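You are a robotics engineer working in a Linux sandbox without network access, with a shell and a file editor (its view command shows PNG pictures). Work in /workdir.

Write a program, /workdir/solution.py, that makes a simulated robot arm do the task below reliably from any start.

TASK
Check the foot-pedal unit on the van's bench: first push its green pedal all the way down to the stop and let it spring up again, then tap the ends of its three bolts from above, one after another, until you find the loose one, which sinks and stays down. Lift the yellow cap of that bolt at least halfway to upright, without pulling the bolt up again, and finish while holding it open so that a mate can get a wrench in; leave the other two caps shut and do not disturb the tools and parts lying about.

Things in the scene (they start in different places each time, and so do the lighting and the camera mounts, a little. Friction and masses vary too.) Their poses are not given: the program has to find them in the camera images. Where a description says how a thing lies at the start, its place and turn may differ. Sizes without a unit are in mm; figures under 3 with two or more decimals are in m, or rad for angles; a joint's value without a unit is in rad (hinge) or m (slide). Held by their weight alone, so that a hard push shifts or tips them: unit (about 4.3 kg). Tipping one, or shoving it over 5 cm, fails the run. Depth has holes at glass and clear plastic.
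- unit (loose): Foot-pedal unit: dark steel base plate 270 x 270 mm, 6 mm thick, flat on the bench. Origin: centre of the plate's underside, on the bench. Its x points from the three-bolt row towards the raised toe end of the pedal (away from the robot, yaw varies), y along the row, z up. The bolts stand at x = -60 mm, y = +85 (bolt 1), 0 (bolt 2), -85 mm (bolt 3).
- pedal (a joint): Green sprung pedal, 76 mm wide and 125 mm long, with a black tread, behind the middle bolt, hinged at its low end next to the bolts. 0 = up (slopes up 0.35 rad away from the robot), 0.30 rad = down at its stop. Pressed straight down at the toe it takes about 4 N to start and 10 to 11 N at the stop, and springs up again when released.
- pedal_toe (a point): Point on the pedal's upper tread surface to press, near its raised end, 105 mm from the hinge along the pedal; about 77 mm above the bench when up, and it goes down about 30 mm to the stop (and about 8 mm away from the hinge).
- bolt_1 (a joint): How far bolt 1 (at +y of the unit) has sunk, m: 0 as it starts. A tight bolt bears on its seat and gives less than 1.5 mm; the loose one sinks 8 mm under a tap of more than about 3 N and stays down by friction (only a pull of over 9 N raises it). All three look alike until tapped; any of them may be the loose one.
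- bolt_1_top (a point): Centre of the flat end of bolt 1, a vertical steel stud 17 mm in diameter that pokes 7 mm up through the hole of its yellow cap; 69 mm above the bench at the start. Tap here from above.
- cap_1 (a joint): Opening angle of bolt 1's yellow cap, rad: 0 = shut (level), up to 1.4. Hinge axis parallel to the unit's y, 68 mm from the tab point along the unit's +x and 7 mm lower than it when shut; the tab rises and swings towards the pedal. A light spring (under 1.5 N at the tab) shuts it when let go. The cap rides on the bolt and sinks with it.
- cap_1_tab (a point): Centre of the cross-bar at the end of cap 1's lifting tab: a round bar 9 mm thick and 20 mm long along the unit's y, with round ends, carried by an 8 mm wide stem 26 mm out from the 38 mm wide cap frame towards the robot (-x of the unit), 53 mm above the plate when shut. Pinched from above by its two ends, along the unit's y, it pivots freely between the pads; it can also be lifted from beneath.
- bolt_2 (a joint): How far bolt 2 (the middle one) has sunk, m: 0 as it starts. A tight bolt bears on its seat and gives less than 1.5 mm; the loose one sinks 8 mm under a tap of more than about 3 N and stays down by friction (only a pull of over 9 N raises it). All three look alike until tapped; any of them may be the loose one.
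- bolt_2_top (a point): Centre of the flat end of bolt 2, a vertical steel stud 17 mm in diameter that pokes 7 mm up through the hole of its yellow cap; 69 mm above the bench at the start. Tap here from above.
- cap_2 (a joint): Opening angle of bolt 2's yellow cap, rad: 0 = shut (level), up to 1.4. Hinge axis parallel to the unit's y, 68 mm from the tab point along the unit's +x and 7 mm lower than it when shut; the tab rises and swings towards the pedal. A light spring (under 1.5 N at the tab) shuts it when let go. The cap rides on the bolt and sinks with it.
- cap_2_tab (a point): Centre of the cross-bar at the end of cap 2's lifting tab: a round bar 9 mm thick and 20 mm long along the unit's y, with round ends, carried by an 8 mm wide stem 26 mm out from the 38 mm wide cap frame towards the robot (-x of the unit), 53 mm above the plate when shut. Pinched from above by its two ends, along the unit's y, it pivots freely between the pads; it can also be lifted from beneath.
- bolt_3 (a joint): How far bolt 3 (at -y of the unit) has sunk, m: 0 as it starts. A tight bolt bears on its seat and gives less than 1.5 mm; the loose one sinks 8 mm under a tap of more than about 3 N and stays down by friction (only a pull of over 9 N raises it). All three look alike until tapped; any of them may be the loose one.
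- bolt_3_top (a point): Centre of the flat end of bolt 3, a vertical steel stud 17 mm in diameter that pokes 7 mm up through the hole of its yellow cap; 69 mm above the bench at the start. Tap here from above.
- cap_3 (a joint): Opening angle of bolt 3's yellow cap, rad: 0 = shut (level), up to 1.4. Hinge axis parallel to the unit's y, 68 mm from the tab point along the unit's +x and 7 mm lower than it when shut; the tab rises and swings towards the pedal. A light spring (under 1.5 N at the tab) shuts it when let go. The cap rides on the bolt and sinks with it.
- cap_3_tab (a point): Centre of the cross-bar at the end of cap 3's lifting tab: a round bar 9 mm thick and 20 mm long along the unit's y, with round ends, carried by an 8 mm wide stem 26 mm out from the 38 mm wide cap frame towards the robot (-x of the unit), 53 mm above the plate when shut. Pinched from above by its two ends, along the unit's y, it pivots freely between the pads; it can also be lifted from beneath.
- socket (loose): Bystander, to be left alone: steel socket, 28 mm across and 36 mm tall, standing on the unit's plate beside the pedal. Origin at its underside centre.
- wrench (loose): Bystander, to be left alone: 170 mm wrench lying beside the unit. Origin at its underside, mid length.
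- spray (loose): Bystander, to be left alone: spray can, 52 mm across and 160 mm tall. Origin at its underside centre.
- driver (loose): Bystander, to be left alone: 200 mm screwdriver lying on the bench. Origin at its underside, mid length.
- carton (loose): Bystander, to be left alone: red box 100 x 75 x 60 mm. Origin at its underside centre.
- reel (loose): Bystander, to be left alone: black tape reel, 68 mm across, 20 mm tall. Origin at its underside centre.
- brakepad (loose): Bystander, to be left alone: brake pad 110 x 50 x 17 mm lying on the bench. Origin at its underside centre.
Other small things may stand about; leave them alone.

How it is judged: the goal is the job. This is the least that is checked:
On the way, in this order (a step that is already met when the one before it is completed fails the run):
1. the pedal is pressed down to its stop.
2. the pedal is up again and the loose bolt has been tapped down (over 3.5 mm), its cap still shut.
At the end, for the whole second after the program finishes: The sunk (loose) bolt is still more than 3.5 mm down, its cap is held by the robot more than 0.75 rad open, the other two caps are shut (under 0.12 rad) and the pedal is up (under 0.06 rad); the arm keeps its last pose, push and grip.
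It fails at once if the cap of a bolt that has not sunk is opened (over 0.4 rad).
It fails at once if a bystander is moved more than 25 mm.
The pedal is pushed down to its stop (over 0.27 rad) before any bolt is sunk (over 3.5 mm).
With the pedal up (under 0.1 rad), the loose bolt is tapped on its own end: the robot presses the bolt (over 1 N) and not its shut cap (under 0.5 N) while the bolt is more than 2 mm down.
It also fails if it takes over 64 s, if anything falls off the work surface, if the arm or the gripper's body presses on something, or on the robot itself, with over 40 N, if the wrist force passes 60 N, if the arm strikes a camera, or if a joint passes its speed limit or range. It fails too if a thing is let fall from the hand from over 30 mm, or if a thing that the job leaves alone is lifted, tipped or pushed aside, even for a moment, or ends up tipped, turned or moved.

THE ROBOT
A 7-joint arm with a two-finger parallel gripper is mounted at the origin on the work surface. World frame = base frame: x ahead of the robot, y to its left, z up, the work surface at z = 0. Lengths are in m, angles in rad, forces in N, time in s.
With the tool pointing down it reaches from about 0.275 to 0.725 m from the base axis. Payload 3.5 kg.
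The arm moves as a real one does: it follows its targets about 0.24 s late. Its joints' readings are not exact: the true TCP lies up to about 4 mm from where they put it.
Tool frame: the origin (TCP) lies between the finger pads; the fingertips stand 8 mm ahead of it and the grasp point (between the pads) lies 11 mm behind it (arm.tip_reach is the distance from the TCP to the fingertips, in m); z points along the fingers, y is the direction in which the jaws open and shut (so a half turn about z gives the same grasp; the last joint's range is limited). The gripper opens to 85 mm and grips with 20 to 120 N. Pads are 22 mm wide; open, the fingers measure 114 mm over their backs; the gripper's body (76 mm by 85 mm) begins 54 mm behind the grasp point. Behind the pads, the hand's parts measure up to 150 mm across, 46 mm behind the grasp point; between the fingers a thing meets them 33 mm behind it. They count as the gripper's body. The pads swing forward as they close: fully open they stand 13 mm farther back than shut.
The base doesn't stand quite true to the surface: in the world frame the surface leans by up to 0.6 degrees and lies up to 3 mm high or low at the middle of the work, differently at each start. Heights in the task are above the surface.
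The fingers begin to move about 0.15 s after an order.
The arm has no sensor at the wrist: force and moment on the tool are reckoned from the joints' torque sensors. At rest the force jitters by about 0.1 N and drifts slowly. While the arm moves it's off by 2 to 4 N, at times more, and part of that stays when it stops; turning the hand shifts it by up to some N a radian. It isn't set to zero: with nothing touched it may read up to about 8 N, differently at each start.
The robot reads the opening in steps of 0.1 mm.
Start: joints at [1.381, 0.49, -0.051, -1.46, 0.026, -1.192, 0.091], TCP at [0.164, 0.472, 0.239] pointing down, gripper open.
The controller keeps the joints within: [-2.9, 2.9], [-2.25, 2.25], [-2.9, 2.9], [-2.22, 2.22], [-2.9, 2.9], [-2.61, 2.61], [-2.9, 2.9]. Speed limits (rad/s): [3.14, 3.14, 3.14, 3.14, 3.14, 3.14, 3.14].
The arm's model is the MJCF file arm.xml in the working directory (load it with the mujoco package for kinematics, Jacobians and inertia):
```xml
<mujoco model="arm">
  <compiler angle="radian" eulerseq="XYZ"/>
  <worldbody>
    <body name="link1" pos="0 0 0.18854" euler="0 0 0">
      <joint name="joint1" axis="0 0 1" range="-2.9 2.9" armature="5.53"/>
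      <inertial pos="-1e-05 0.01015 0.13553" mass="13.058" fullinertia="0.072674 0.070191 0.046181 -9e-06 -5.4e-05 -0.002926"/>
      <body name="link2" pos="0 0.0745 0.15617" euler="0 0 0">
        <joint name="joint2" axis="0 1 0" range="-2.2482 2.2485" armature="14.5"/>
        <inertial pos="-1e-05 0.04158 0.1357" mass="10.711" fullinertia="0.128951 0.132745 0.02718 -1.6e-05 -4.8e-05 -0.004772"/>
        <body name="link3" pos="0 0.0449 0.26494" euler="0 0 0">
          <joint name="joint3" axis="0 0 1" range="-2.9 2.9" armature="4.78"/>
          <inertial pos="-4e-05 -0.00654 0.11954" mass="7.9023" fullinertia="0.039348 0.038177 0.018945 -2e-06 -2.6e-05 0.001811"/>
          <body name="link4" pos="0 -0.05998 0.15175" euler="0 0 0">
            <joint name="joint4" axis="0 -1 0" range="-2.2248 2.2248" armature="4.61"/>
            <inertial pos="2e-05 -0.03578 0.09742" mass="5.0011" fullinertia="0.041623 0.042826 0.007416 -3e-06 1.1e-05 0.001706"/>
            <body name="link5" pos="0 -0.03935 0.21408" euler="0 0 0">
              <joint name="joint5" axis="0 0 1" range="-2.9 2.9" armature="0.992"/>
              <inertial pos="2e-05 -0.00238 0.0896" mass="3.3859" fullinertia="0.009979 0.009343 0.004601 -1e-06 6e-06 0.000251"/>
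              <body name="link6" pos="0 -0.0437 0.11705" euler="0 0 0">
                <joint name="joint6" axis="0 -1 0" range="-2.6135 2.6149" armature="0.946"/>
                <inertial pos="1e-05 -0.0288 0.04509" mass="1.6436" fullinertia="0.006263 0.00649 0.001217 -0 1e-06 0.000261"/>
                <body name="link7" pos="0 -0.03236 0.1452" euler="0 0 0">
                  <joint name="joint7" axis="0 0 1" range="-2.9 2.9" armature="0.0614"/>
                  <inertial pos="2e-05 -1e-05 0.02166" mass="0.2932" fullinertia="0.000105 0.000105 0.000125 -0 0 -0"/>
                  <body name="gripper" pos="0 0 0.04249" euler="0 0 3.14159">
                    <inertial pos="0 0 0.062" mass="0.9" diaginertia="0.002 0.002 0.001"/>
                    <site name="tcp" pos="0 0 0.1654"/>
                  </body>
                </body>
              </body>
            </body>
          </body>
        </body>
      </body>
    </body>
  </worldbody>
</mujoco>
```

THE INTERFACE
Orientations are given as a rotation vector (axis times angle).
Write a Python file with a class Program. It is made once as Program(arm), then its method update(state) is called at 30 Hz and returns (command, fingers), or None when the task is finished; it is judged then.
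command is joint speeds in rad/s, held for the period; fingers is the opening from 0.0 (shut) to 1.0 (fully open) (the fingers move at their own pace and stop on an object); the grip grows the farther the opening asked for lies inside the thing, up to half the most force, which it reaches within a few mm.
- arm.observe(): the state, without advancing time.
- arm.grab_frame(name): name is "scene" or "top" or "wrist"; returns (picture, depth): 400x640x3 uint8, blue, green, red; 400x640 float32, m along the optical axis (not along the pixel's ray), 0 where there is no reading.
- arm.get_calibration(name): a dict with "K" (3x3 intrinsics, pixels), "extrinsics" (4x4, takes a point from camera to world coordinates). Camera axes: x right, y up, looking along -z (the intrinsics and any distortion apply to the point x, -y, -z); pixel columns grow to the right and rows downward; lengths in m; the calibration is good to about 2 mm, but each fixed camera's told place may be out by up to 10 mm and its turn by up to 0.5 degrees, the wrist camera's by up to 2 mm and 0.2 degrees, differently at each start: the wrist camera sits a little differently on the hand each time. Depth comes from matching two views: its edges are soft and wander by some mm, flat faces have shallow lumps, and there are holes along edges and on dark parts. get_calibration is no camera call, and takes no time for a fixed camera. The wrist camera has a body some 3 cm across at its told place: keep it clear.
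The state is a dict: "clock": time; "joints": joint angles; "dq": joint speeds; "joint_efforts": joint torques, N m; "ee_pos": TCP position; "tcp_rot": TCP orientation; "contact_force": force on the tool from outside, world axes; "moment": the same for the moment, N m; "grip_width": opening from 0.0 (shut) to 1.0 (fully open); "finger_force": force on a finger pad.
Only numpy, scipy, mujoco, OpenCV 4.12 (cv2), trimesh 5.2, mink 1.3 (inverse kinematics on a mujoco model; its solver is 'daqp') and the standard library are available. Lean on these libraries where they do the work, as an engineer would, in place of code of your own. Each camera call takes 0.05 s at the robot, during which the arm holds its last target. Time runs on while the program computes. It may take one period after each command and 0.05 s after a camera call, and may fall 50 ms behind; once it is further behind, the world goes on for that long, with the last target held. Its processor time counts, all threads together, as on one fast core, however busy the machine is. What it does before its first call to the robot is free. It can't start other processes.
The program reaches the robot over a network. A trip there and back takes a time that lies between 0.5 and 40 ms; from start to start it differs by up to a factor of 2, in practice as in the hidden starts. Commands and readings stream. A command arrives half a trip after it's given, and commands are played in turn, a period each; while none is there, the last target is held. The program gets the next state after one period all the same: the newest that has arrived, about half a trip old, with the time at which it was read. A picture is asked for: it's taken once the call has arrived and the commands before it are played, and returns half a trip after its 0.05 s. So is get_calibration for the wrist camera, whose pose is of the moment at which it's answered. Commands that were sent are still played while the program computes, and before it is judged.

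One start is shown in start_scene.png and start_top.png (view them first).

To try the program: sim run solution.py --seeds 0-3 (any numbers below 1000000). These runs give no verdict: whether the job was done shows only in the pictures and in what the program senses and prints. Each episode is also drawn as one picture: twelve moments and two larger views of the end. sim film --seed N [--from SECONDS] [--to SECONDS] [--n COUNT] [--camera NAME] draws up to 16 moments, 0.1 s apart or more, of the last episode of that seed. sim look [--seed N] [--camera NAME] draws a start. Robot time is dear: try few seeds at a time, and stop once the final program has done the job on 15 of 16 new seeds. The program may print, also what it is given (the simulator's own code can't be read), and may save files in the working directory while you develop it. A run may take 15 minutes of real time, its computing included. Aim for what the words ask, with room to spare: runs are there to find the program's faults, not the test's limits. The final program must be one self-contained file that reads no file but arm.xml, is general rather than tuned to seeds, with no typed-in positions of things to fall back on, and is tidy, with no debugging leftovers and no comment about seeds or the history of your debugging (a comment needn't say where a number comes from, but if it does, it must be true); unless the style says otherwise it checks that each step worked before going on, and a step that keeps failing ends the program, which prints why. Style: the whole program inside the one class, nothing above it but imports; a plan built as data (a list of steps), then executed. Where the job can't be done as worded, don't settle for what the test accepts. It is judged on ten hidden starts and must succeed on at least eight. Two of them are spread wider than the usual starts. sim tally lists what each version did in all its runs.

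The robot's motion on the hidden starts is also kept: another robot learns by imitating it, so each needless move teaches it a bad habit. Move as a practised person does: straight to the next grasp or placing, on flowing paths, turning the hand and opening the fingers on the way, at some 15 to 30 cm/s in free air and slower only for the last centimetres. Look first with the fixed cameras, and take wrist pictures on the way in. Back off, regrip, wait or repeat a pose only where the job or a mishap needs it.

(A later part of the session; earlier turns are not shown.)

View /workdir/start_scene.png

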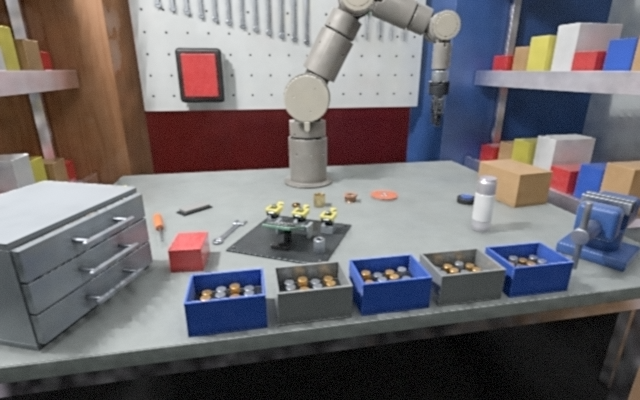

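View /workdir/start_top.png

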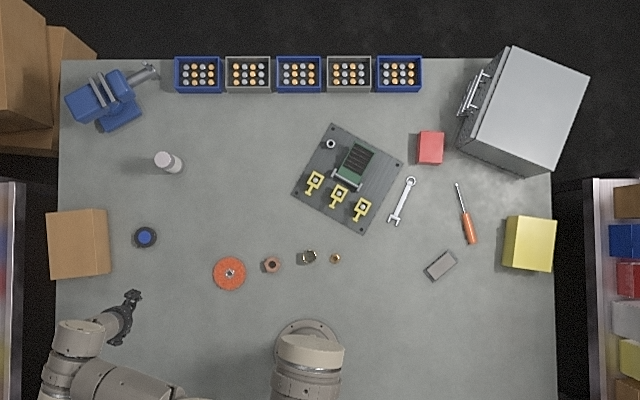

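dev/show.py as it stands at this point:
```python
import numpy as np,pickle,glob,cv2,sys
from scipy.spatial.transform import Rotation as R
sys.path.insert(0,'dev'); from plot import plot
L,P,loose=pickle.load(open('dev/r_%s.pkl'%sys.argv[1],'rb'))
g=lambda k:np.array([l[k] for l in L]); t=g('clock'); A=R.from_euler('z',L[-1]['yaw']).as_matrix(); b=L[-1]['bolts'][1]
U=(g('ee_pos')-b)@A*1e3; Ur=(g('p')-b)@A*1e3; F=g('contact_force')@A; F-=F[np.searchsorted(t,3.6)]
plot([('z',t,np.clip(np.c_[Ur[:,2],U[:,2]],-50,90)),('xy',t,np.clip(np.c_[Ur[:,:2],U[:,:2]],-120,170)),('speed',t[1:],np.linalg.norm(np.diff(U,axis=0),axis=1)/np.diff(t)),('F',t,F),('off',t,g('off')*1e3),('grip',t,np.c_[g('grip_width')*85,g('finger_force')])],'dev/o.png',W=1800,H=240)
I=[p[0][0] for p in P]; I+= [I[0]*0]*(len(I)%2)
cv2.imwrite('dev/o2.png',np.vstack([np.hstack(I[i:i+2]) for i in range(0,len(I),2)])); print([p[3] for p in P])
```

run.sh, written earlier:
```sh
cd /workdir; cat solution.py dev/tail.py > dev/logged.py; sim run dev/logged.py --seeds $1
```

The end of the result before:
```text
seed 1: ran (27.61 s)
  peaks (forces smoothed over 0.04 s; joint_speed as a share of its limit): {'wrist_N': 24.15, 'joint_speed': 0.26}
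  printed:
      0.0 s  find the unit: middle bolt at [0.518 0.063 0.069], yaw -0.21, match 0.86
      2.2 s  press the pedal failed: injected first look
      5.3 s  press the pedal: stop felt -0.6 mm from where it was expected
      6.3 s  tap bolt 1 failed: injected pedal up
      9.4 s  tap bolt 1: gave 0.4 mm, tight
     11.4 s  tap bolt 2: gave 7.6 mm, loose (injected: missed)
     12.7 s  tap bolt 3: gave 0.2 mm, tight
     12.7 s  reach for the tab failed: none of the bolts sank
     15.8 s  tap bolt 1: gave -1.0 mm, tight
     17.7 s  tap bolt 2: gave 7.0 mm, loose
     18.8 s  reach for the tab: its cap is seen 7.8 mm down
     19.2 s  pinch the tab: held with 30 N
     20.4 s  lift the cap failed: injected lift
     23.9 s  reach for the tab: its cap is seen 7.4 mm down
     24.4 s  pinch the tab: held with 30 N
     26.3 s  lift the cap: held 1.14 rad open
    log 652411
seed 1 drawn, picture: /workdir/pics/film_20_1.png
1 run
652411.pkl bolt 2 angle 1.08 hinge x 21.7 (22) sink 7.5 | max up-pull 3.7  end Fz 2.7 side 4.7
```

```bash
cd /workdir && cat solution.py; awk 'length>120' solution.py
```

```text
from collections import deque, namedtuple

import cv2
import mink
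import mujoco
import numpy as np
from scipy.interpolate import BPoly, CubicHermiteSpline
from scipy.spatial.transform import Rotation


class Program:
    """Press the pedal, tap the bolts until one sinks, and hold that bolt's cap open.

    The plan is a list of steps. Each step is a generator that moves the hand's
    reference pose once per control period and raises Failed if its check fails.
    Lengths are in m; "unit axes" are those of the foot-pedal unit.
    """

    class Failed(Exception):
        """A step did not do its job."""

    Step = namedtuple("Step", "name action args skip_if retry_from", defaults=((), None, None))
    View = namedtuple("View", "yellow depth K pose")

    DT = 1 / 30
    UP = np.array([0.0, 0.0, 1.0])
    ATTEMPTS = 3
    TIME_LIMIT = 60.0

    # The unit, in unit axes, measured from the top of a bolt.
    BOLT_HEIGHT = 0.069
    BOLT_Y = (0.085, 0.0, -0.085)
    SINK = 0.008
    CAP_TOP = -0.007
    CAP_FACE = ((-0.020, 0.024, 0.019, 1), (-0.010, 0.016, 0.012, 0),   # frame, hole,
                (-0.046, -0.020, 0.004, 1), (-0.049, -0.041, 0.009, 1))  # stem, cross-bar
    TAB = np.array([-0.046, 0.0, -0.010])
    TAB_TO_HINGE = np.array([0.068, 0.0, -0.007])
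    TAB_LENGTH = 0.020
    TOE_UP = np.array([0.142, 0.0, 0.009])      # fingertips on the pedal, from the middle bolt
    TOE_DOWN = np.array([0.150, 0.0, -0.023])
    TREAD = np.array([0.115, 0.0, -0.0035])     # a spot of the raised pedal's tread

    # Arm and gripper.
    DELAY, SMOOTHING = 0.10, 0.14               # the arm's lag: dead time, then a low-pass
    UPRIGHT_REACH = 0.67                        # farther out, the hand leans outwards
    HAND_LENGTH = 0.353
    MAX_JOINT_SPEED = 2.0
    STROKE = 0.085
    PICTURE_AGE = 0.055                         # of a wrist picture when it arrives

    # Motion and touch.
    SPEED, ACCEL = 0.28, 0.6
    PEDAL_SPEED, CREEP, LIFT_SPEED = 0.06, 0.010, 0.08
    STOP_FORCE, TAP_FORCE, STUCK_FORCE = 17.0, 8.5, 28.0
    PINCH_GAP, PINCH_SQUEEZE, PINCH_DEPTH = 0.042, 0.004, 0.002
    OPEN_ANGLE = 1.15
    ARC_INSET = 0.0006                          # the lift leans on the hinge rather than pull the bolt
    LIFT_LOAD = ((0.0, -3.0), (5.0, 3.0))       # N borne towards the hinge and along it: least, most
    GIVE = 3e-4                                 # m/s for each N outside that band

    def __init__(self, arm):
        self.arm = arm
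        cv2.setNumThreads(1)
        self.model = mujoco.MjModel.from_xml_path("arm.xml")
        self.solver = mink.Configuration(self.model)
        self.kinematics = mink.Configuration(self.model)
        self.hand_task = mink.FrameTask("tcp", "site", position_cost=1.0, orientation_cost=0.5)
        self.posture_task = mink.PostureTask(self.model, cost=[0, 0, 3e-3, 0, 0, 0, 0])
        self.posture_task.set_target(np.zeros(7))
        self.limits = [mink.ConfigurationLimit(self.model, min_distance_from_limits=0.05)]
        self.row_templates = {yaw: self.cap_template(self.BOLT_Y, yaw, 0.003, 0.125)
                              for yaw in np.radians(np.arange(-75, 76, 3))}
        self.one_cap_template = self.cap_template([0.0], 0.0, 0.0005, 0.055)

        self.state = arm.observe()
        self.recent = deque([self.state], maxlen=12)
        joints = np.array(self.state["joints"], float)
        hand = self.hand_pose(joints)
        self.camera_on_hand = np.linalg.inv(hand) @ arm.get_calibration("wrist")["extrinsics"]
        self.wrist_K = arm.get_calibration("wrist")["K"]
        self.solver.update(joints)

        # The reference that the steps move.
        self.position = hand[:3, 3].copy()
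        self.yaw = np.arctan2(hand[1, 0], hand[0, 0])
        self.speed = 0.0
        self.opening = self.STROKE

        # The joint targets sent, and the steady offset of the joints from them.
        self.sent = deque([(self.state["clock"], joints)], maxlen=12)
        self.lagged = joints.copy()
        self.offset = np.zeros(7)
        self.offset_weight = np.full(7, 3.0)
        self.in_free_air = False

        # What is known of the unit.
        self.unit_yaw = None
        self.bolts = None
        self.seen_closely = False
        self.pedal_seen_up = False
        self.loose = None
        self.unloaded_force = None

        def found():
            return self.loose is not None

        self.plan = [
            self.Step("find the unit", self.find_unit),
            self.Step("press the pedal", self.press_pedal),
            self.Step("tap bolt 1", self.tap_bolt, (0,), skip_if=found),
            self.Step("tap bolt 2", self.tap_bolt, (1,), skip_if=found),
            self.Step("tap bolt 3", self.tap_bolt, (2,), skip_if=found),
            self.Step("reach for the tab", self.reach_tab, retry_from="tap bolt 1"),
            self.Step("pinch the tab", self.pinch_tab, retry_from="reach for the tab"),
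            self.Step("lift the cap", self.lift_cap, retry_from="reach for the tab"),
        ]
        self.run = self.execute()

    # ------------------------------------------------------------------ execution

    def update(self, state):
        self.record(state)
        if state["clock"] > self.TIME_LIMIT:
            print("Stopped: out of time.")
            return None
        try:
            next(self.run)
        except StopIteration:
            return None
        return self.joint_speeds(), self.opening / self.STROKE

    def execute(self):
        names = [step.name for step in self.plan]
        failures = dict.fromkeys(names, 0)
        index = 0
        while index < len(self.plan):
            step = self.plan[index]
            index += 1
            if step.skip_if and step.skip_if():
                continue
            try:
                result = yield from step.action(*step.args)
                print(f"{self.state['clock']:5.1f} s  {step.name}: {result}")
            except self.Failed as why:
                failures[step.name] += 1
                print(f"{self.state['clock']:5.1f} s  {step.name} failed: {why}")
                yield from self.back_off()
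                if failures[step.name] == self.ATTEMPTS:
                    print(f"Stopped: '{step.name}' failed {self.ATTEMPTS} times, last because {why}.")
                    return
                index = names.index(step.retry_from or step.name)

    # ---------------------------------------------------------------------- steps

    def find_unit(self):
        """Match the row of three caps in the top camera's picture."""
        yield
        calibration = self.arm.get_calibration("top")
        picture, depth = self.arm.grab_frame("top")
        view = self.View(self.yellowness(picture), depth, calibration["K"], calibration["extrinsics"])
        centre, cell = np.array([0.5, 0.0, self.BOLT_HEIGHT + self.CAP_TOP]), 0.003
        plan_view = self.rectify(view, centre, 0.0, cell, (0.33, 0.55))
        score, shift, self.unit_yaw = max(
            (self.match(plan_view, template, cell) + (yaw,) for yaw, template in self.row_templates.items()),
            key=lambda found: found[0])
        if score < 0.45:
            raise self.Failed(f"no row of caps in the top picture (match {score:.2f})")
        middle = centre + shift - self.CAP_TOP * self.UP
        self.bolts = np.array([middle + self.along([0, y, 0]) for y in self.BOLT_Y])
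        return f"middle bolt at {middle.round(3)}, yaw {self.unit_yaw:.2f}, match {score:.2f}"

    def press_pedal(self):
        """Swing in over the bolts, looking at them, and push the toe down to the stop."""
        def toe(offset):
            return self.bolts[1] + self.along(offset) + self.arm.tip_reach * self.UP

        def near_the_row():
            return np.linalg.norm((self.tcp - self.bolts[1])[:2]) < 0.10

        self.opening = 0.0
        via, glance = [toe(self.TOE_UP) + 0.12 * self.UP], None
        if not self.seen_closely:
            over_tabs = self.bolts[1] + self.along([-0.07, 0, 0.15])
            via, glance = [over_tabs, over_tabs, *via], (near_the_row, self.refine_unit)
        yield from self.sweep(via, lambda: toe(self.TOE_UP) + 0.004 * self.UP, self.PEDAL_SPEED, glance)

        rest = self.resting_force()
        stop = toe(self.TOE_DOWN)
        down = stop - self.position
        down /= np.linalg.norm(down)
        while self.force[2] - rest[2] < self.STOP_FORCE:
            left = self.position[2] - stop[2]
            if left < -0.02:
                raise self.Failed("the pedal's stop was not felt")
            self.speed = np.clip(np.sqrt(2 * self.ACCEL * max(left, 0)), self.CREEP, self.PEDAL_SPEED)
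            self.position = self.position + (down if left > 0 else -self.UP) * self.speed * self.DT
            yield
        self.let_up()
        above = self.tcp[2] - stop[2]
        if abs(above) > 0.006:
            raise self.Failed(f"the hand was stopped {above * 1e3:+.1f} mm from the pedal's stop")
        return f"stop felt {above * 1e3:+.1f} mm from where it was expected"

    def tap_bolt(self, index):
        """Come down on a bolt's end with shut fingers and feel how far it gives."""
        def end():
            return self.bolts[index] + self.arm.tip_reach * self.UP

        def past_the_pedal():
            return self.unit_axes.T[0] @ (self.tcp - self.bolts[index]) < 0.06

        self.opening = 0.0
        if past_the_pedal():
            via = [self.position + 0.03 * self.UP, end() + 0.045 * self.UP, end() + 0.02 * self.UP]
        else:
            released = self.position + self.along([-0.012, 0, 0.055])
            via = [released, released + 0.04 * self.UP, end() + 0.085 * self.UP]
        glance = None if self.pedal_seen_up else (past_the_pedal, self.check_pedal_up)
        yield from self.sweep(via, lambda: end() + 0.002 * self.UP, self.CREEP, glance)

        rest = self.resting_force()
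        seen_top = end()[2]
        felt_top = None
        while self.force[2] - rest[2] < self.TAP_FORCE:
            if felt_top is None and self.state["finger_force"] > 0.5:
                felt_top = self.tcp[2]
            if seen_top - self.tcp[2] > self.SINK + 0.006:
                raise self.Failed("the bolt's end was not felt")
            self.position = self.position - self.CREEP * self.DT * self.UP
            yield
        self.let_up()
        if self.tcp[2] - seen_top > 0.005:
            raise self.Failed("something was met above the bolt")
        # Touch gives the better height, unless the bolt was already down.
        top = felt_top if felt_top is not None and abs(felt_top - seen_top) < 0.004 else seen_top
        gave = top - self.tcp[2]
        if gave > 0.55 * self.SINK:
            self.loose = index
        return f"gave {gave * 1e3:.1f} mm, {'tight' if self.loose is None else 'loose'}"

    def reach_tab(self):
        """Open the fingers and drop them round the tab, seeing on the way that its cap stayed down."""
        if self.loose is None:
            raise self.Failed("none of the bolts sank")
        unsunk = self.bolts[self.loose].copy()
        bolt = unsunk - self.SINK * self.UP
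        stayed_down = []

        def grip():
            return bolt + self.along(self.TAB) - self.PINCH_DEPTH * self.UP

        def confirm(view):
            seen = self.locate_bolt(view, bolt)
            if seen is None:
                raise self.Failed("the cap is not to be seen")
            stayed_down.append(unsunk[2] - seen[2])
            if stayed_down[0] < 0.55 * self.SINK:
                self.loose = None
                raise self.Failed(f"the cap is only {stayed_down[0] * 1e3:.1f} mm down")
            bolt[:] = seen

        def over_the_stem():
            return self.unit_axes.T[0] @ (self.tcp - bolt) < -0.012

        via = [self.position + 0.035 * self.UP, grip() + 0.075 * self.UP]
        for _ in self.sweep(via, grip, 0.0, (over_the_stem, confirm), top_speed=0.15):
            if self.position[2] - self.arm.tip_reach > unsunk[2]:       # clear of the bolt
                self.opening = self.PINCH_GAP
            yield
        return f"its cap is seen {stayed_down[0] * 1e3:.1f} mm down"

    def pinch_tab(self):
        """Shut the fingers on the ends of the cross-bar."""
        yield from self.wait(0.13)
        self.unloaded_force = self.resting_force()
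        self.opening = self.TAB_LENGTH - self.PINCH_SQUEEZE
        for _ in range(round(1.5 / self.DT)):
            yield
            if all(self.holds_tab(state) for state in list(self.recent)[-2:]):
                return f"held with {self.state['finger_force']:.0f} N"
        raise self.Failed(f"the fingers shut to {self.width * 1e3:.1f} mm with {self.state['finger_force']:.0f} N")

    def lift_cap(self):
        """Carry the tab round the hinge, giving way to any strain on it."""
        start, start_tcp = self.position.copy(), self.tcp.copy()
        rest = self.unloaded_force
        radius = np.linalg.norm(self.TAB_TO_HINGE)
        give = np.zeros(2)                      # outwards from the hinge, and along its axis
        moving = round(1.5 * self.OPEN_ANGLE * radius / self.LIFT_SPEED / self.DT)
        for tick in range(1, moving + round(0.45 / self.DT)):
            angle = self.OPEN_ANGLE * self.ease(tick / moving)
            spoke = Rotation.from_euler("y", angle).apply(-self.TAB_TO_HINGE)
            directions = np.array([self.along(spoke / radius), self.along([0, 1, 0])])
            load = directions @ (self.force - rest)
            give += self.GIVE * self.DT * (load - np.clip(load, *self.LIFT_LOAD))
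            inwards = self.ARC_INSET * angle / self.OPEN_ANGLE * directions[0]
            self.position = start + self.along(self.TAB_TO_HINGE + spoke) + give @ directions - inwards
            yield
            if not self.holds_tab(self.state):
                raise self.Failed("the tab slipped from the fingers")
            if np.linalg.norm(self.force - rest) > self.STUCK_FORCE:
                raise self.Failed("the cap is stuck")
        spoke = self.unit_axes.T @ (self.tcp - start_tcp) - self.TAB_TO_HINGE
        opened = np.arctan2(spoke[2], -spoke[0]) - np.arctan2(-self.TAB_TO_HINGE[2], self.TAB_TO_HINGE[0])
        if opened < 0.9:
            raise self.Failed(f"the cap opened only {opened:.2f} rad")
        return f"held {opened:.2f} rad open"

    def back_off(self):
        """After a failure: let go of the tab, rise to where the row and the pedal show, and look again."""
        self.speed = 0.0
        if self.bolts is None:
            return
        if 0 < self.opening < self.PINCH_GAP:
            self.opening = self.PINCH_GAP
            yield from self.wait(0.6)
        lookout = self.bolts[1] + self.along([-0.005, 0, 0.14])
        straight_up = np.r_[self.position[:2], lookout[2]]
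        yield from self.sweep([straight_up], lambda: lookout, 0.0)
        yield from self.wait(0.3)
        try:
            self.refine_unit(self.wrist_view())
        except self.Failed as why:
            print(f"{self.state['clock']:5.1f} s  looking again failed: {why}")

    # --------------------------------------------------------------------- motion

    def sweep(self, via, goal, end_speed, glance=None, top_speed=SPEED):
        """Follow a Bezier curve to goal(), turning the hand square to the unit on the way.

        glance = (when, use): once when() holds, a wrist picture goes to use(); if that
        shifts goal(), the rest of the path bends over to it.
        """
        planned = goal()
        curve = BPoly(np.array([self.position, *via, planned])[:, None], [0, 1])
        points = curve(np.linspace(0, 1, 200))
        times, speeds = self.timing(points, top_speed, end_speed)
        ticks = int(np.ceil(times[-1] / self.DT))
        start_yaw = self.yaw
        shift, shift_from = np.zeros(3), 0
        for tick in range(1, ticks + 1):
            if glance and (glance[0]() or tick == ticks):
                glance[1](self.wrist_view())
                glance, shift, shift_from = None, goal() - planned, tick - 1
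            now = times[-1] * tick / ticks
            on_path = np.array([np.interp(now, times, axis) for axis in points.T])
            self.position = on_path + shift * self.ease((tick - shift_from) / max(0.7 * (ticks - shift_from), 1))
            self.yaw = start_yaw + (self.unit_yaw - start_yaw) * self.ease(tick / (0.8 * ticks))
            self.speed = np.interp(now, times, speeds)
            self.in_free_air = now > 0.7
            yield
            self.in_free_air = False

    def timing(self, points, top_speed, end_speed):
        """Times and speeds along a polyline, within the speed and acceleration limits."""
        chords = np.diff(points, axis=0)
        lengths = np.maximum(np.linalg.norm(chords, axis=1), 1e-9)
        bends = np.linalg.norm(np.diff(chords / lengths[:, None], axis=0), axis=1) / lengths[1:]
        squared = np.r_[self.speed ** 2, np.minimum(top_speed ** 2, self.ACCEL / (bends + 1e-9)), end_speed ** 2]
        gained = 2 * self.ACCEL * np.r_[0, np.cumsum(lengths)]
        squared = np.minimum.accumulate(squared - gained) + gained
        squared = np.minimum.accumulate((squared + gained)[::-1])[::-1] - gained
        speeds = np.sqrt(np.maximum(squared, 0))
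        return np.r_[0, np.cumsum(2 * lengths / (speeds[:-1] + speeds[1:]))], speeds

    def let_up(self):
        """End a press: the reference, which ran on ahead, returns to the hand and starts to rise."""
        self.position = np.r_[self.position[:2], self.tcp[2] + 0.001]
        self.speed = 0.04

    def wait(self, seconds):
        for _ in range(round(seconds / self.DT)):
            yield

    @staticmethod
    def ease(share):
        share = min(share, 1.0)
        return share * share * (3 - 2 * share)

    def joint_speeds(self):
        """The command that takes the joint targets to the reference pose in one period."""
        reach = np.linalg.norm(self.position[:2])
        lean = np.cross(self.position, self.UP) / reach * max(reach - self.UPRIGHT_REACH, 0) / self.HAND_LENGTH
        turn = Rotation.from_rotvec(lean) * Rotation.from_euler("xz", [np.pi, self.yaw])
        self.hand_task.set_target(
            mink.SE3.from_rotation_and_translation(mink.SO3.from_matrix(turn.as_matrix()), self.position))
        for _ in range(2):
            step = mink.solve_ik(self.solver, [self.hand_task, self.posture_task], self.DT, "daqp",
                                 damping=1e-4, limits=self.limits)
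            self.solver.integrate_inplace(step, self.DT)
        target = self.sent[-1][1]
        speeds = (self.solver.q - self.offset - target) / self.DT
        speeds /= max(1.0, np.abs(speeds).max() / self.MAX_JOINT_SPEED)
        self.sent.append((self.state["clock"], target))
        self.sent.append((self.state["clock"] + 0.99 * self.DT, target + speeds * self.DT))
        return speeds

    # -------------------------------------------------------------------- sensing

    def record(self, state):
        """Keep a new state, and learn the joints' steady offset while they move freely."""
        elapsed = state["clock"] - self.state["clock"]
        if elapsed <= 0:
            return
        self.state = state
        self.recent.append(state)
        times, targets = zip(*self.sent)
        then = state["clock"] - self.DELAY - elapsed / 2
        delayed = np.array([np.interp(then, times, joint) for joint in np.transpose(targets)])
        self.lagged += (delayed - self.lagged) * (1 - np.exp(-elapsed / self.SMOOTHING))
        if self.in_free_air:
            weight = 1 / (1 + (np.asarray(state["dq"]) / 0.15) ** 2)
            self.offset_weight = 0.98 * self.offset_weight + weight
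            self.offset += (state["joints"] - self.lagged - self.offset) * weight / self.offset_weight

    @property
    def tcp(self):
        return np.asarray(self.state["ee_pos"])

    @property
    def force(self):
        return np.asarray(self.state["contact_force"])

    @property
    def width(self):
        return self.state["grip_width"] * self.STROKE

    def resting_force(self):
        return np.median([state["contact_force"] for state in list(self.recent)[-5:]], axis=0)

    def holds_tab(self, state):
        return abs(state["grip_width"] * self.STROKE - self.TAB_LENGTH) < 0.006 and state["finger_force"] > 10

    def hand_pose(self, joints):
        self.kinematics.update(np.asarray(joints, float))
        return self.kinematics.get_transform_frame_to_world("tcp", "site").as_matrix()

    @property
    def unit_axes(self):
        return Rotation.from_euler("z", self.unit_yaw).as_matrix()

    def along(self, offset):
        """An offset in unit axes, in world axes."""
        return self.unit_axes @ offset

    # --------------------------------------------------------------------- vision

    def wrist_view(self):
        """A wrist picture, with the camera's pose at the moment it was taken."""
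        before = self.state
        picture, depth = self.arm.grab_frame("wrist")
        after = self.arm.observe()
        joints = after["joints"]
        if after["clock"] > before["clock"]:
            states = (before, after)
            path = CubicHermiteSpline(*([state[key] for state in states] for key in ("clock", "joints", "dq")))
            joints = path(after["clock"] - self.PICTURE_AGE)
        return self.View(self.yellowness(picture), depth, self.wrist_K, self.hand_pose(joints) @ self.camera_on_hand)

    def refine_unit(self, view):
        """Correct the bolts' places and the unit's yaw from the caps in a wrist picture."""
        seen = [(y, self.locate_bolt(view, bolt)) for y, bolt in zip(self.BOLT_Y, self.bolts)]
        seen = [(y, bolt) for y, bolt in seen if bolt is not None]
        if len(seen) < 2:
            raise self.Failed("fewer than two caps show in the wrist picture")
        row = seen[0][1] - seen[-1][1]
        self.unit_yaw = np.arctan2(-row[0], row[1])
        middle = np.mean([bolt - self.along([0, y, 0]) for y, bolt in seen], axis=0)
        self.bolts = np.array([dict(seen).get(y, middle + self.along([0, y, 0])) for y in self.BOLT_Y])
        heights = self.bolts[:, 2]
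        heights[heights < heights.max() - 0.4 * self.SINK] = heights.max()      # as before any sank
        self.seen_closely = True

    def check_pedal_up(self, view):
        """Fail unless the tread is back at its raised height."""
        tread = self.bolts[1] + self.along(self.TREAD)
        points = self.points_near(view, tread, 0.01, view.depth > 0)
        if len(points) < 20 or np.median(points[:, 2]) < tread[2] - 0.005:
            raise self.Failed("the pedal is not seen to have sprung up")
        self.pedal_seen_up = True

    def locate_bolt(self, view, guess):
        """The top of the bolt whose shut cap lies near guess, or None."""
        face = cv2.erode((view.yellow > 0.3).astype(np.uint8), np.ones((5, 5), np.uint8)) > 0
        centre = guess + self.CAP_TOP * self.UP
        points = self.points_near(view, centre, 0.04, face & (view.depth > 0))
        if len(points) < 60:
            return None
        centre[2] = np.median(points[:, 2])
        cell = 0.0005
        plan_view = self.rectify(view, centre, self.unit_yaw, cell, (0.085, 0.085))
        score, shift = self.match(plan_view, self.one_cap_template, cell)
        if score < 0.7:
            return None
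        return centre + self.along(shift) - self.CAP_TOP * self.UP

    @staticmethod
    def yellowness(picture):
        """Brightness where the picture is yellow, even palely so, and 0 elsewhere."""
        blue, green, red = cv2.split(picture.astype(np.float32))
        level = np.minimum(red, green)
        tint = level - blue - 0.7 * np.abs(red - green)
        return np.clip((tint - 8) / 25, 0, 1) * np.clip(level / 160, 0, 1)

    @staticmethod
    def points_near(view, centre, radius, mask):
        """World points of the masked pixels in an upright cylinder round centre."""
        rows, columns = np.nonzero(mask)
        K, depth = view.K, view.depth[rows, columns]
        rays = np.c_[(columns - K[0, 2]) / K[0, 0], (K[1, 2] - rows) / K[1, 1], -np.ones(len(rows))]
        points = (rays * depth[:, None]) @ view.pose[:3, :3].T + view.pose[:3, 3]
        away = points - centre
        return points[(np.hypot(away[:, 0], away[:, 1]) < radius) & (np.abs(away[:, 2]) < 0.03)]

    @staticmethod
    def rectify(view, centre, yaw, cell, half_size):
        """The yellowness on a level plane through centre: rows along its x, columns along its y."""
        half = np.round(np.array(half_size) / cell).astype(int)
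        axes = Rotation.from_euler("z", yaw).as_matrix()[:, :2] * cell
        plane = np.c_[axes[:, ::-1], centre - axes @ half - view.pose[:3, 3]]
        homography = view.K @ np.diag([1, -1, -1]) @ view.pose[:3, :3].T @ plane
        return cv2.warpPerspective(view.yellow, homography, tuple(2 * half[::-1] + 1),
                                   flags=cv2.INTER_LINEAR | cv2.WARP_INVERSE_MAP)

    def cap_template(self, bolt_ys, yaw, cell, half_size):
        """The top faces of shut caps, laid out as rectify() would show them."""
        half = round(half_size / cell)
        u, v = np.mgrid[-half:half + 1, -half:half + 1] * cell
        x, y = u * np.cos(yaw) + v * np.sin(yaw), v * np.cos(yaw) - u * np.sin(yaw)
        template = np.zeros(x.shape)
        for bolt_y in bolt_ys:
            for near, far, half_width, value in self.CAP_FACE:
                inside = np.minimum(np.minimum(x - near, far - x), half_width - np.abs(y - bolt_y))
                template += (value - template) * np.clip(inside / cell + 0.5, 0, 1)
        return template.astype(np.float32)

    @staticmethod
    def match(image, template, cell):
        """The best match's score, and its place relative to the image's centre."""
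        dither = 0.02 * (np.indices(image.shape).sum(axis=0) % 2).astype(np.float32)   # no flat patches
        scores = cv2.matchTemplate(image + dither, template, cv2.TM_CCOEFF_NORMED)
        best = np.unravel_index(np.argmax(scores), scores.shape)
        return float(scores[best]), np.r_[(best - (np.array(scores.shape) - 1) / 2) * cell, 0.0]
```

```bash
cd /workdir && python - <<'E'
s=open('solution.py').read()
def rep(a,b):
    global s
    assert s.count(a)==1,(s.count(a),a); s=s.replace(a,b)
rep("while self.force[2] - rest[2] < self.STOP_FORCE:","while not self.pressed_home(rest, self.STOP_FORCE):")
rep("while self.force[2] - rest[2] < self.TAP_FORCE:","while not self.pressed_home(rest, self.TAP_FORCE):")
rep("    def holds_tab(",'''    def pressed_home(self, rest, needed):
        """Whether the hand has stalled under the needed push, or pushes well beyond it."""
        push = self.force[2] - rest[2]
        stalled = self.recent[-2]["ee_pos"][2] - self.tcp[2] < 0.6 * self.CREEP * self.DT
        return push > needed + (0.0 if stalled else self.FORCE_ERROR)

    def holds_tab(''')
rep("    STROKE = 0.085\n","    FORCE_ERROR = 5.0                           # allowed for in the force reading, in N\n    STROKE = 0.085\n")
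rep("(0.085, 0.085))","(0.092, 0.092))")
rep("""    # The unit, in unit axes, measured from the top of a bolt.
    BOLT_HEIGHT = 0.069
""","""    # The unit. Offsets are in unit axes, from the top of a bolt.
    BOLT_HEIGHT = 0.069                         # above the bench
""")
rep("""    CAP_FACE = (""","""    # A cap seen from above, as rectangles: (x from, x to, half width, filled).
    CAP_FACE = (""")
open('solution.py','w').write(s)
E
cat > dev/ends.py <<'E'
import sys,cv2,numpy as np
I=[]
for f in sys.argv[1:]:
    a=cv2.imread(f); I.append(cv2.resize(a[675:],None,fx=.8,fy=.8))
cv2.imwrite('dev/o.png',np.vstack([np.hstack(I[i:i+2]) for i in range(0,len(I),2)]))
E
sim run solution.py --seeds 5000-5003 | tee dev/f1.txt; sim run solution.py --seeds 5004-5007 | tee dev/f2.txt; python dev/ends.py $(cat dev/f1.txt dev/f2.txt | grep drawn | awk '{print $NF}')
```

View /workdir/dev/o.png

```text
seed 5000: ran (12.55 s)
  peaks (forces smoothed over 0.04 s; joint_speed as a share of its limit): {'wrist_N': 36.31, 'joint_speed': 0.3}
  printed:
      0.0 s  find the unit: middle bolt at [ 0.53  -0.021  0.069], yaw 0.16, match 0.90
      4.2 s  press the pedal: stop felt +2.6 mm from where it was expected
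      6.0 s  tap bolt 1: gave 0.2 mm, tight
      7.8 s  tap bolt 2: gave 7.7 mm, loose
      8.8 s  reach for the tab: its cap is seen 7.9 mm down
      9.3 s  pinch the tab: held with 30 N
     11.2 s  lift the cap: held 1.13 rad open
seed 5001: ran (13.58 s)
  peaks (forces smoothed over 0.04 s; joint_speed as a share of its limit): {'wrist_N': 36.61, 'joint_speed': 0.28}
  printed:
      0.0 s  find the unit: middle bolt at [ 0.494 -0.021  0.069], yaw 0.16, match 0.91
      4.2 s  press the pedal: stop felt +2.5 mm from where it was expected
      5.9 s  tap bolt 1: gave -2.7 mm, tight
      7.1 s  tap bolt 2: gave 0.1 mm, tight
      8.8 s  tap bolt 3: gave 7.2 mm, loose
      9.9 s  reach for the tab: its cap is seen 7.7 mm down
     10.4 s  pinch the tab: held with 30 N
     12.3 s  lift the cap: held 1.14 rad open
seed 5002: ran (13.65 s)
  peaks (forces smoothed over 0.04 s; joint_speed as a share of its limit): {'wrist_N': 35.94, 'joint_speed': 0.23}
  printed:
      0.0 s  find the unit: middle bolt at [ 0.53  -0.018  0.069], yaw -0.37, match 0.90
      4.3 s  press the pedal: stop felt +2.7 mm from where it was expected
      6.0 s  tap bolt 1: gave 0.1 mm, tight
      7.2 s  tap bolt 2: gave -2.9 mm, tight
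      8.9 s  tap bolt 3: gave 7.6 mm, loose
      9.9 s  reach for the tab: its cap is seen 7.6 mm down
     10.4 s  pinch the tab: held with 30 N
     12.3 s  lift the cap: held 1.14 rad open
seed 5003: ran (12.77 s)
  peaks (forces smoothed over 0.04 s; joint_speed as a share of its limit): {'wrist_N': 34.29, 'joint_speed': 0.29}
  printed:
      0.0 s  find the unit: middle bolt at [ 0.5   -0.051  0.069], yaw 0.31, match 0.88
      4.3 s  press the pedal: stop felt +0.7 mm from where it was expected
      6.2 s  tap bolt 1: gave -1.5 mm, tight
      8.0 s  tap bolt 2: gave 8.0 mm, loose
      9.1 s  reach for the tab: its cap is seen 7.9 mm down
      9.6 s  pinch the tab: held with 30 N
     11.5 s  lift the cap: held 1.14 rad open
seed 5000 drawn, picture: /workdir/pics/film_24_5000.png
seed 5001 drawn, picture: /workdir/pics/film_24_5001.png
seed 5002 drawn, picture: /workdir/pics/film_24_5002.png
seed 5003 drawn, picture: /workdir/pics/film_24_5003.png
4 run
seed 5004: ran (11.78 s)
  peaks (forces smoothed over 0.04 s; joint_speed as a share of its limit): {'wrist_N': 26.65, 'joint_speed': 0.29}
  printed:
      0.0 s  find the unit: middle bolt at [ 0.509 -0.036  0.069], yaw 0.00, match 0.89
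      4.4 s  press the pedal: stop felt -0.4 mm from where it was expected
      7.0 s  tap bolt 1: gave 7.8 mm, loose
      8.1 s  reach for the tab: its cap is seen 8.2 mm down
      8.6 s  pinch the tab: held with 29 N
     10.5 s  lift the cap: held 1.14 rad open
seed 5005: ran (12.05 s)
  peaks (forces smoothed over 0.04 s; joint_speed as a share of its limit): {'wrist_N': 23.25, 'joint_speed': 0.32}
  printed:
      0.0 s  find the unit: middle bolt at [ 0.533 -0.075  0.069], yaw 0.16, match 0.90
      4.6 s  press the pedal: stop felt -2.0 mm from where it was expected
      7.3 s  tap bolt 1: gave 8.0 mm, loose
      8.3 s  reach for the tab: its cap is seen 8.7 mm down
      8.8 s  pinch the tab: held with 30 N
     10.8 s  lift the cap: held 1.14 rad open
seed 5006: ran (11.17 s)
  peaks (forces smoothed over 0.04 s; joint_speed as a share of its limit): {'wrist_N': 32.25, 'joint_speed': 0.28}
  printed:
      0.0 s  find the unit: middle bolt at [0.506 0.06  0.069], yaw 0.10, match 0.92
      4.0 s  press the pedal: stop felt +1.7 mm from where it was expected
      6.4 s  tap bolt 1: gave 7.6 mm, loose
      7.5 s  reach for the tab: its cap is seen 7.7 mm down
      8.0 s  pinch the tab: held with 30 N
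      9.9 s  lift the cap: held 1.14 rad open
seed 5007: ran (12.97 s)
  peaks (forces smoothed over 0.04 s; joint_speed as a share of its limit): {'wrist_N': 35.03, 'joint_speed': 0.33}
  printed:
      0.0 s  find the unit: middle bolt at [ 0.542 -0.009  0.069], yaw 0.42, match 0.89
      4.4 s  press the pedal: stop felt +0.3 mm from where it was expected
      6.3 s  tap bolt 1: gave 0.4 mm, tight
      8.2 s  tap bolt 2: gave 7.6 mm, loose
      9.3 s  reach for the tab: its cap is seen 8.0 mm down
      9.8 s  pinch the tab: held with 30 N
     11.7 s  lift the cap: held 1.13 rad open
seed 5004 drawn, picture: /workdir/pics/film_28_5004.png
seed 5005 drawn, picture: /workdir/pics/film_28_5005.png
seed 5006 drawn, picture: /workdir/pics/film_28_5006.png
seed 5007 drawn, picture: /workdir/pics/film_28_5007.png
4 run
```

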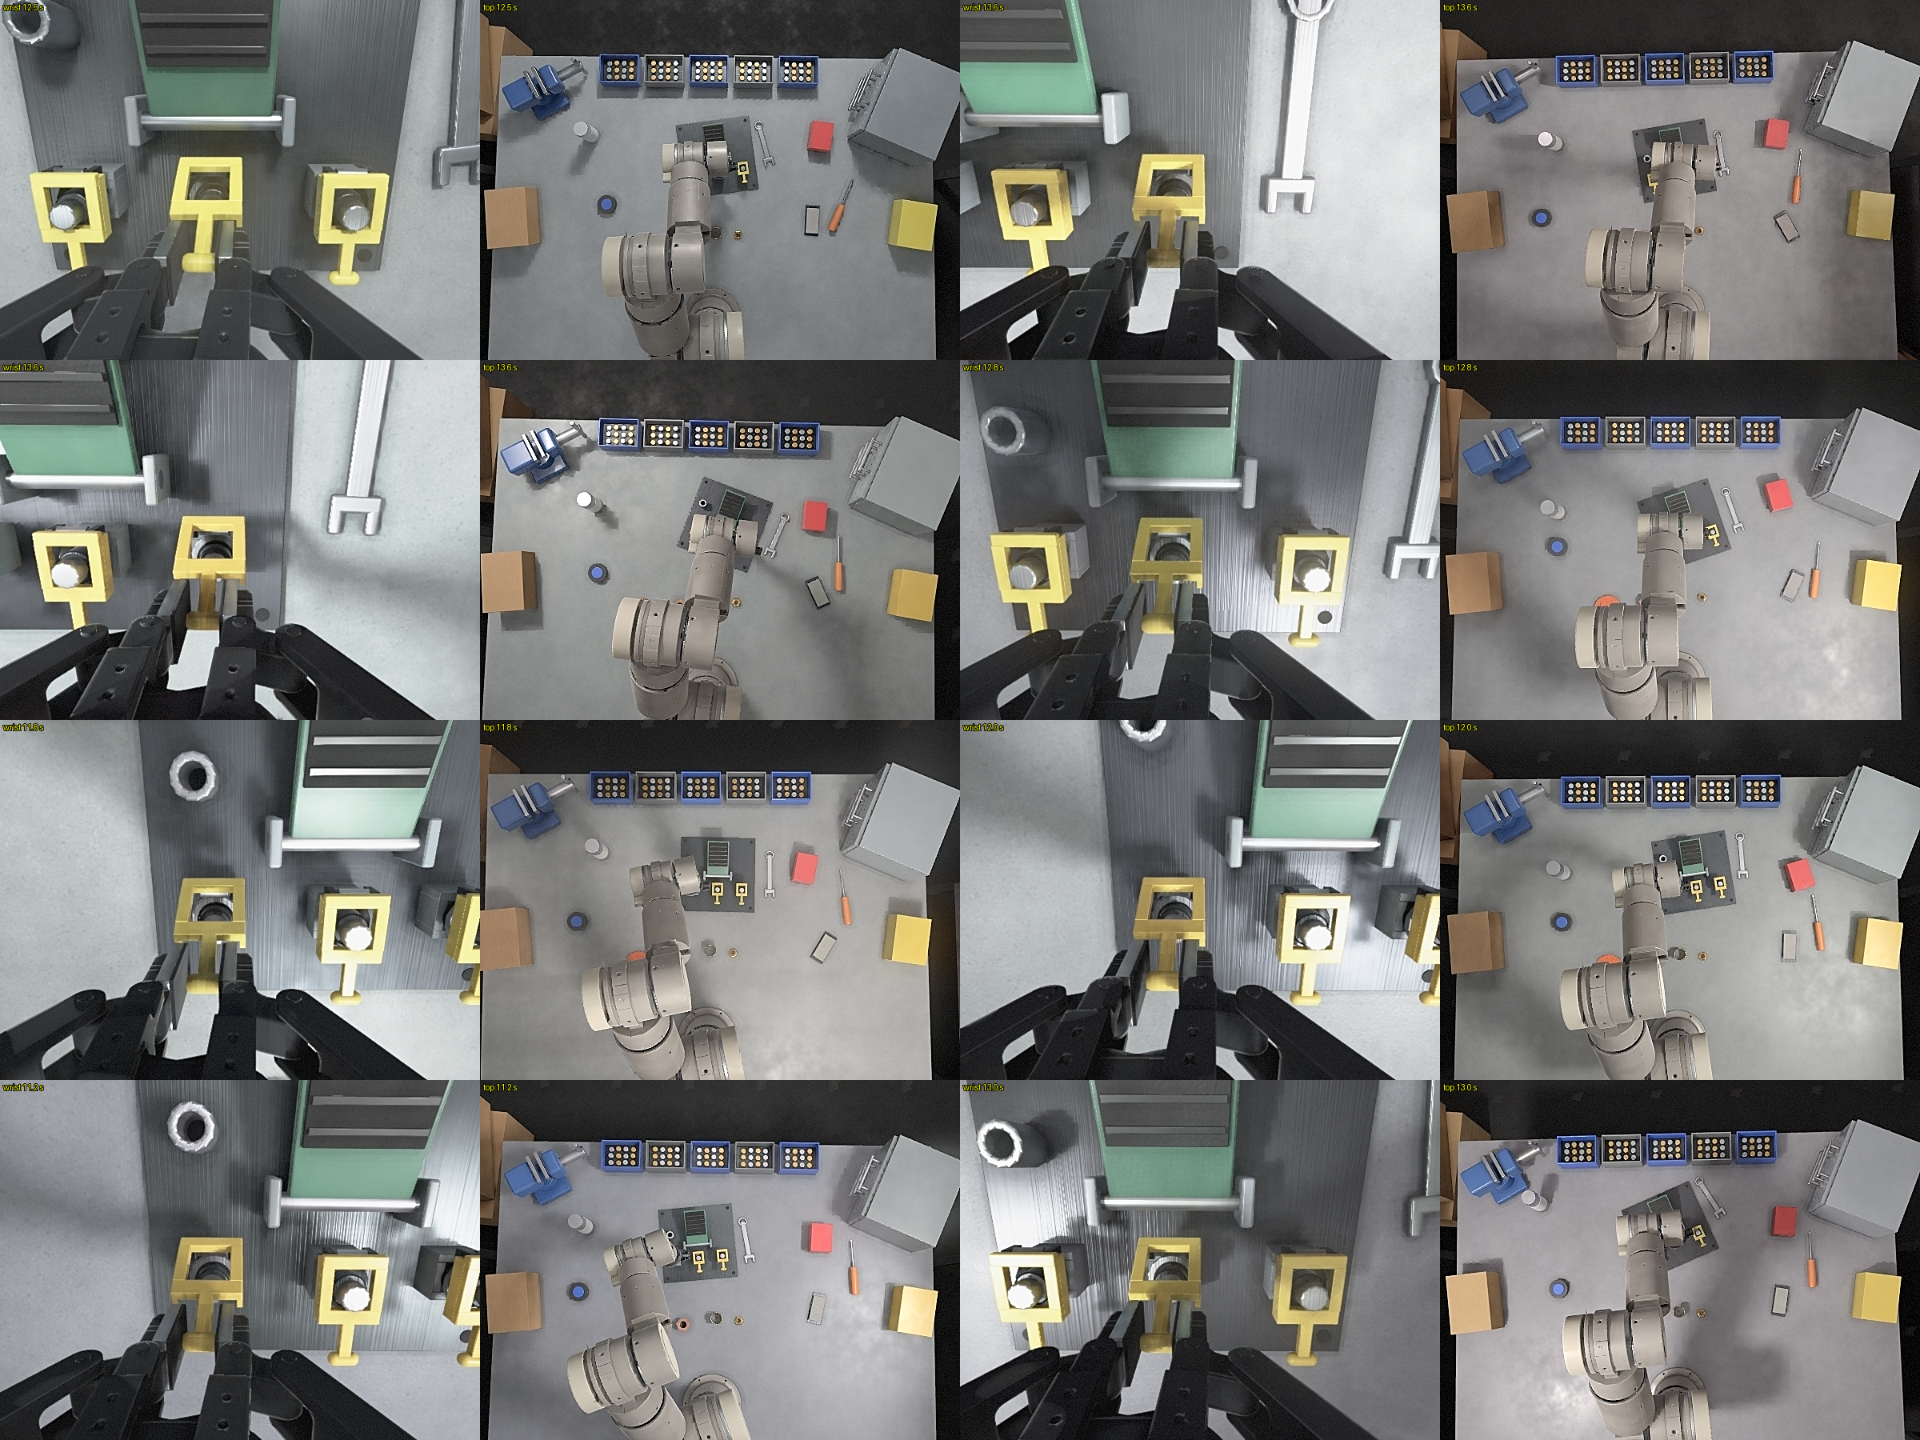

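```bash
cd /workdir && python - <<'E'
s=open('solution.py').read()
def rep(a,b):
    global s
    assert s.count(a)==1,(s.count(a),a); s=s.replace(a,b)
rep("""            self.speed = np.clip(np.sqrt(2 * self.ACCEL * max(left, 0)), self.CREEP, self.PEDAL_SPEED)
""","""            braking = np.sqrt(2 * self.ACCEL * max(left - self.CREEP_GAP, 0))
            self.speed = np.clip(braking, self.CREEP, self.PEDAL_SPEED)
""")
rep("""        return f"stop felt""","""        self.felt_above_seen = above
        return f"stop felt""")
rep("""            return self.bolts[index] + self.arm.tip_reach * self.UP
""","""            return self.bolts[index] + (self.arm.tip_reach + self.felt_above_seen) * self.UP
""")
rep("end() + 0.002 * self.UP","end() + self.CREEP_GAP * self.UP")
rep("self.along(self.TAB) - self.PINCH_DEPTH * self.UP","self.along(self.TAB) + (self.felt_above_seen - self.PINCH_DEPTH) * self.UP")
rep("""        self.pedal_seen_up = False
""","""        self.felt_above_seen = 0.0              # how much higher things are to the touch than to the camera
        self.pedal_seen_up = False
""")
rep("""    STOP_FORCE, TAP""","""    CREEP_GAP = 0.003                           # creeping starts this far above a hard contact
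    STOP_FORCE, TAP""")
open('solution.py','w').write(s)
E
rm -f dev/r_*; bash dev/run.sh 5001; python dev/judge.py dev/r_*.pkl; python dev/show.py $(ls dev/r_* | sed 's/.*r_//;s/.pkl//')
```

View /workdir/dev/o.png

```text
seed 5001: ran (14.6 s)
  peaks (forces smoothed over 0.04 s; joint_speed as a share of its limit): {'wrist_N': 30.73, 'joint_speed': 0.28}
  printed:
      0.0 s  find the unit: middle bolt at [ 0.494 -0.021  0.069], yaw 0.16, match 0.91
      4.3 s  press the pedal: stop felt +2.7 mm from where it was expected
      6.3 s  tap bolt 1: gave 0.3 mm, tight
      7.7 s  tap bolt 2: gave 0.1 mm, tight
      9.8 s  tap bolt 3: gave 7.9 mm, loose
     10.8 s  reach for the tab: its cap is seen 7.6 mm down
     11.3 s  pinch the tab: held with 29 N
     13.2 s  lift the cap: held 1.14 rad open
    log 745940
seed 5001 drawn, picture: /workdir/pics/film_29_5001.png
1 run
745940.pkl bolt 3 angle 1.05 hinge x 20.0 (22) sink 7.9 | max up-pull 5.8  end Fz 4.0 side 6.2
[2.3583, 5.3083, 10.325, 13.25]
```

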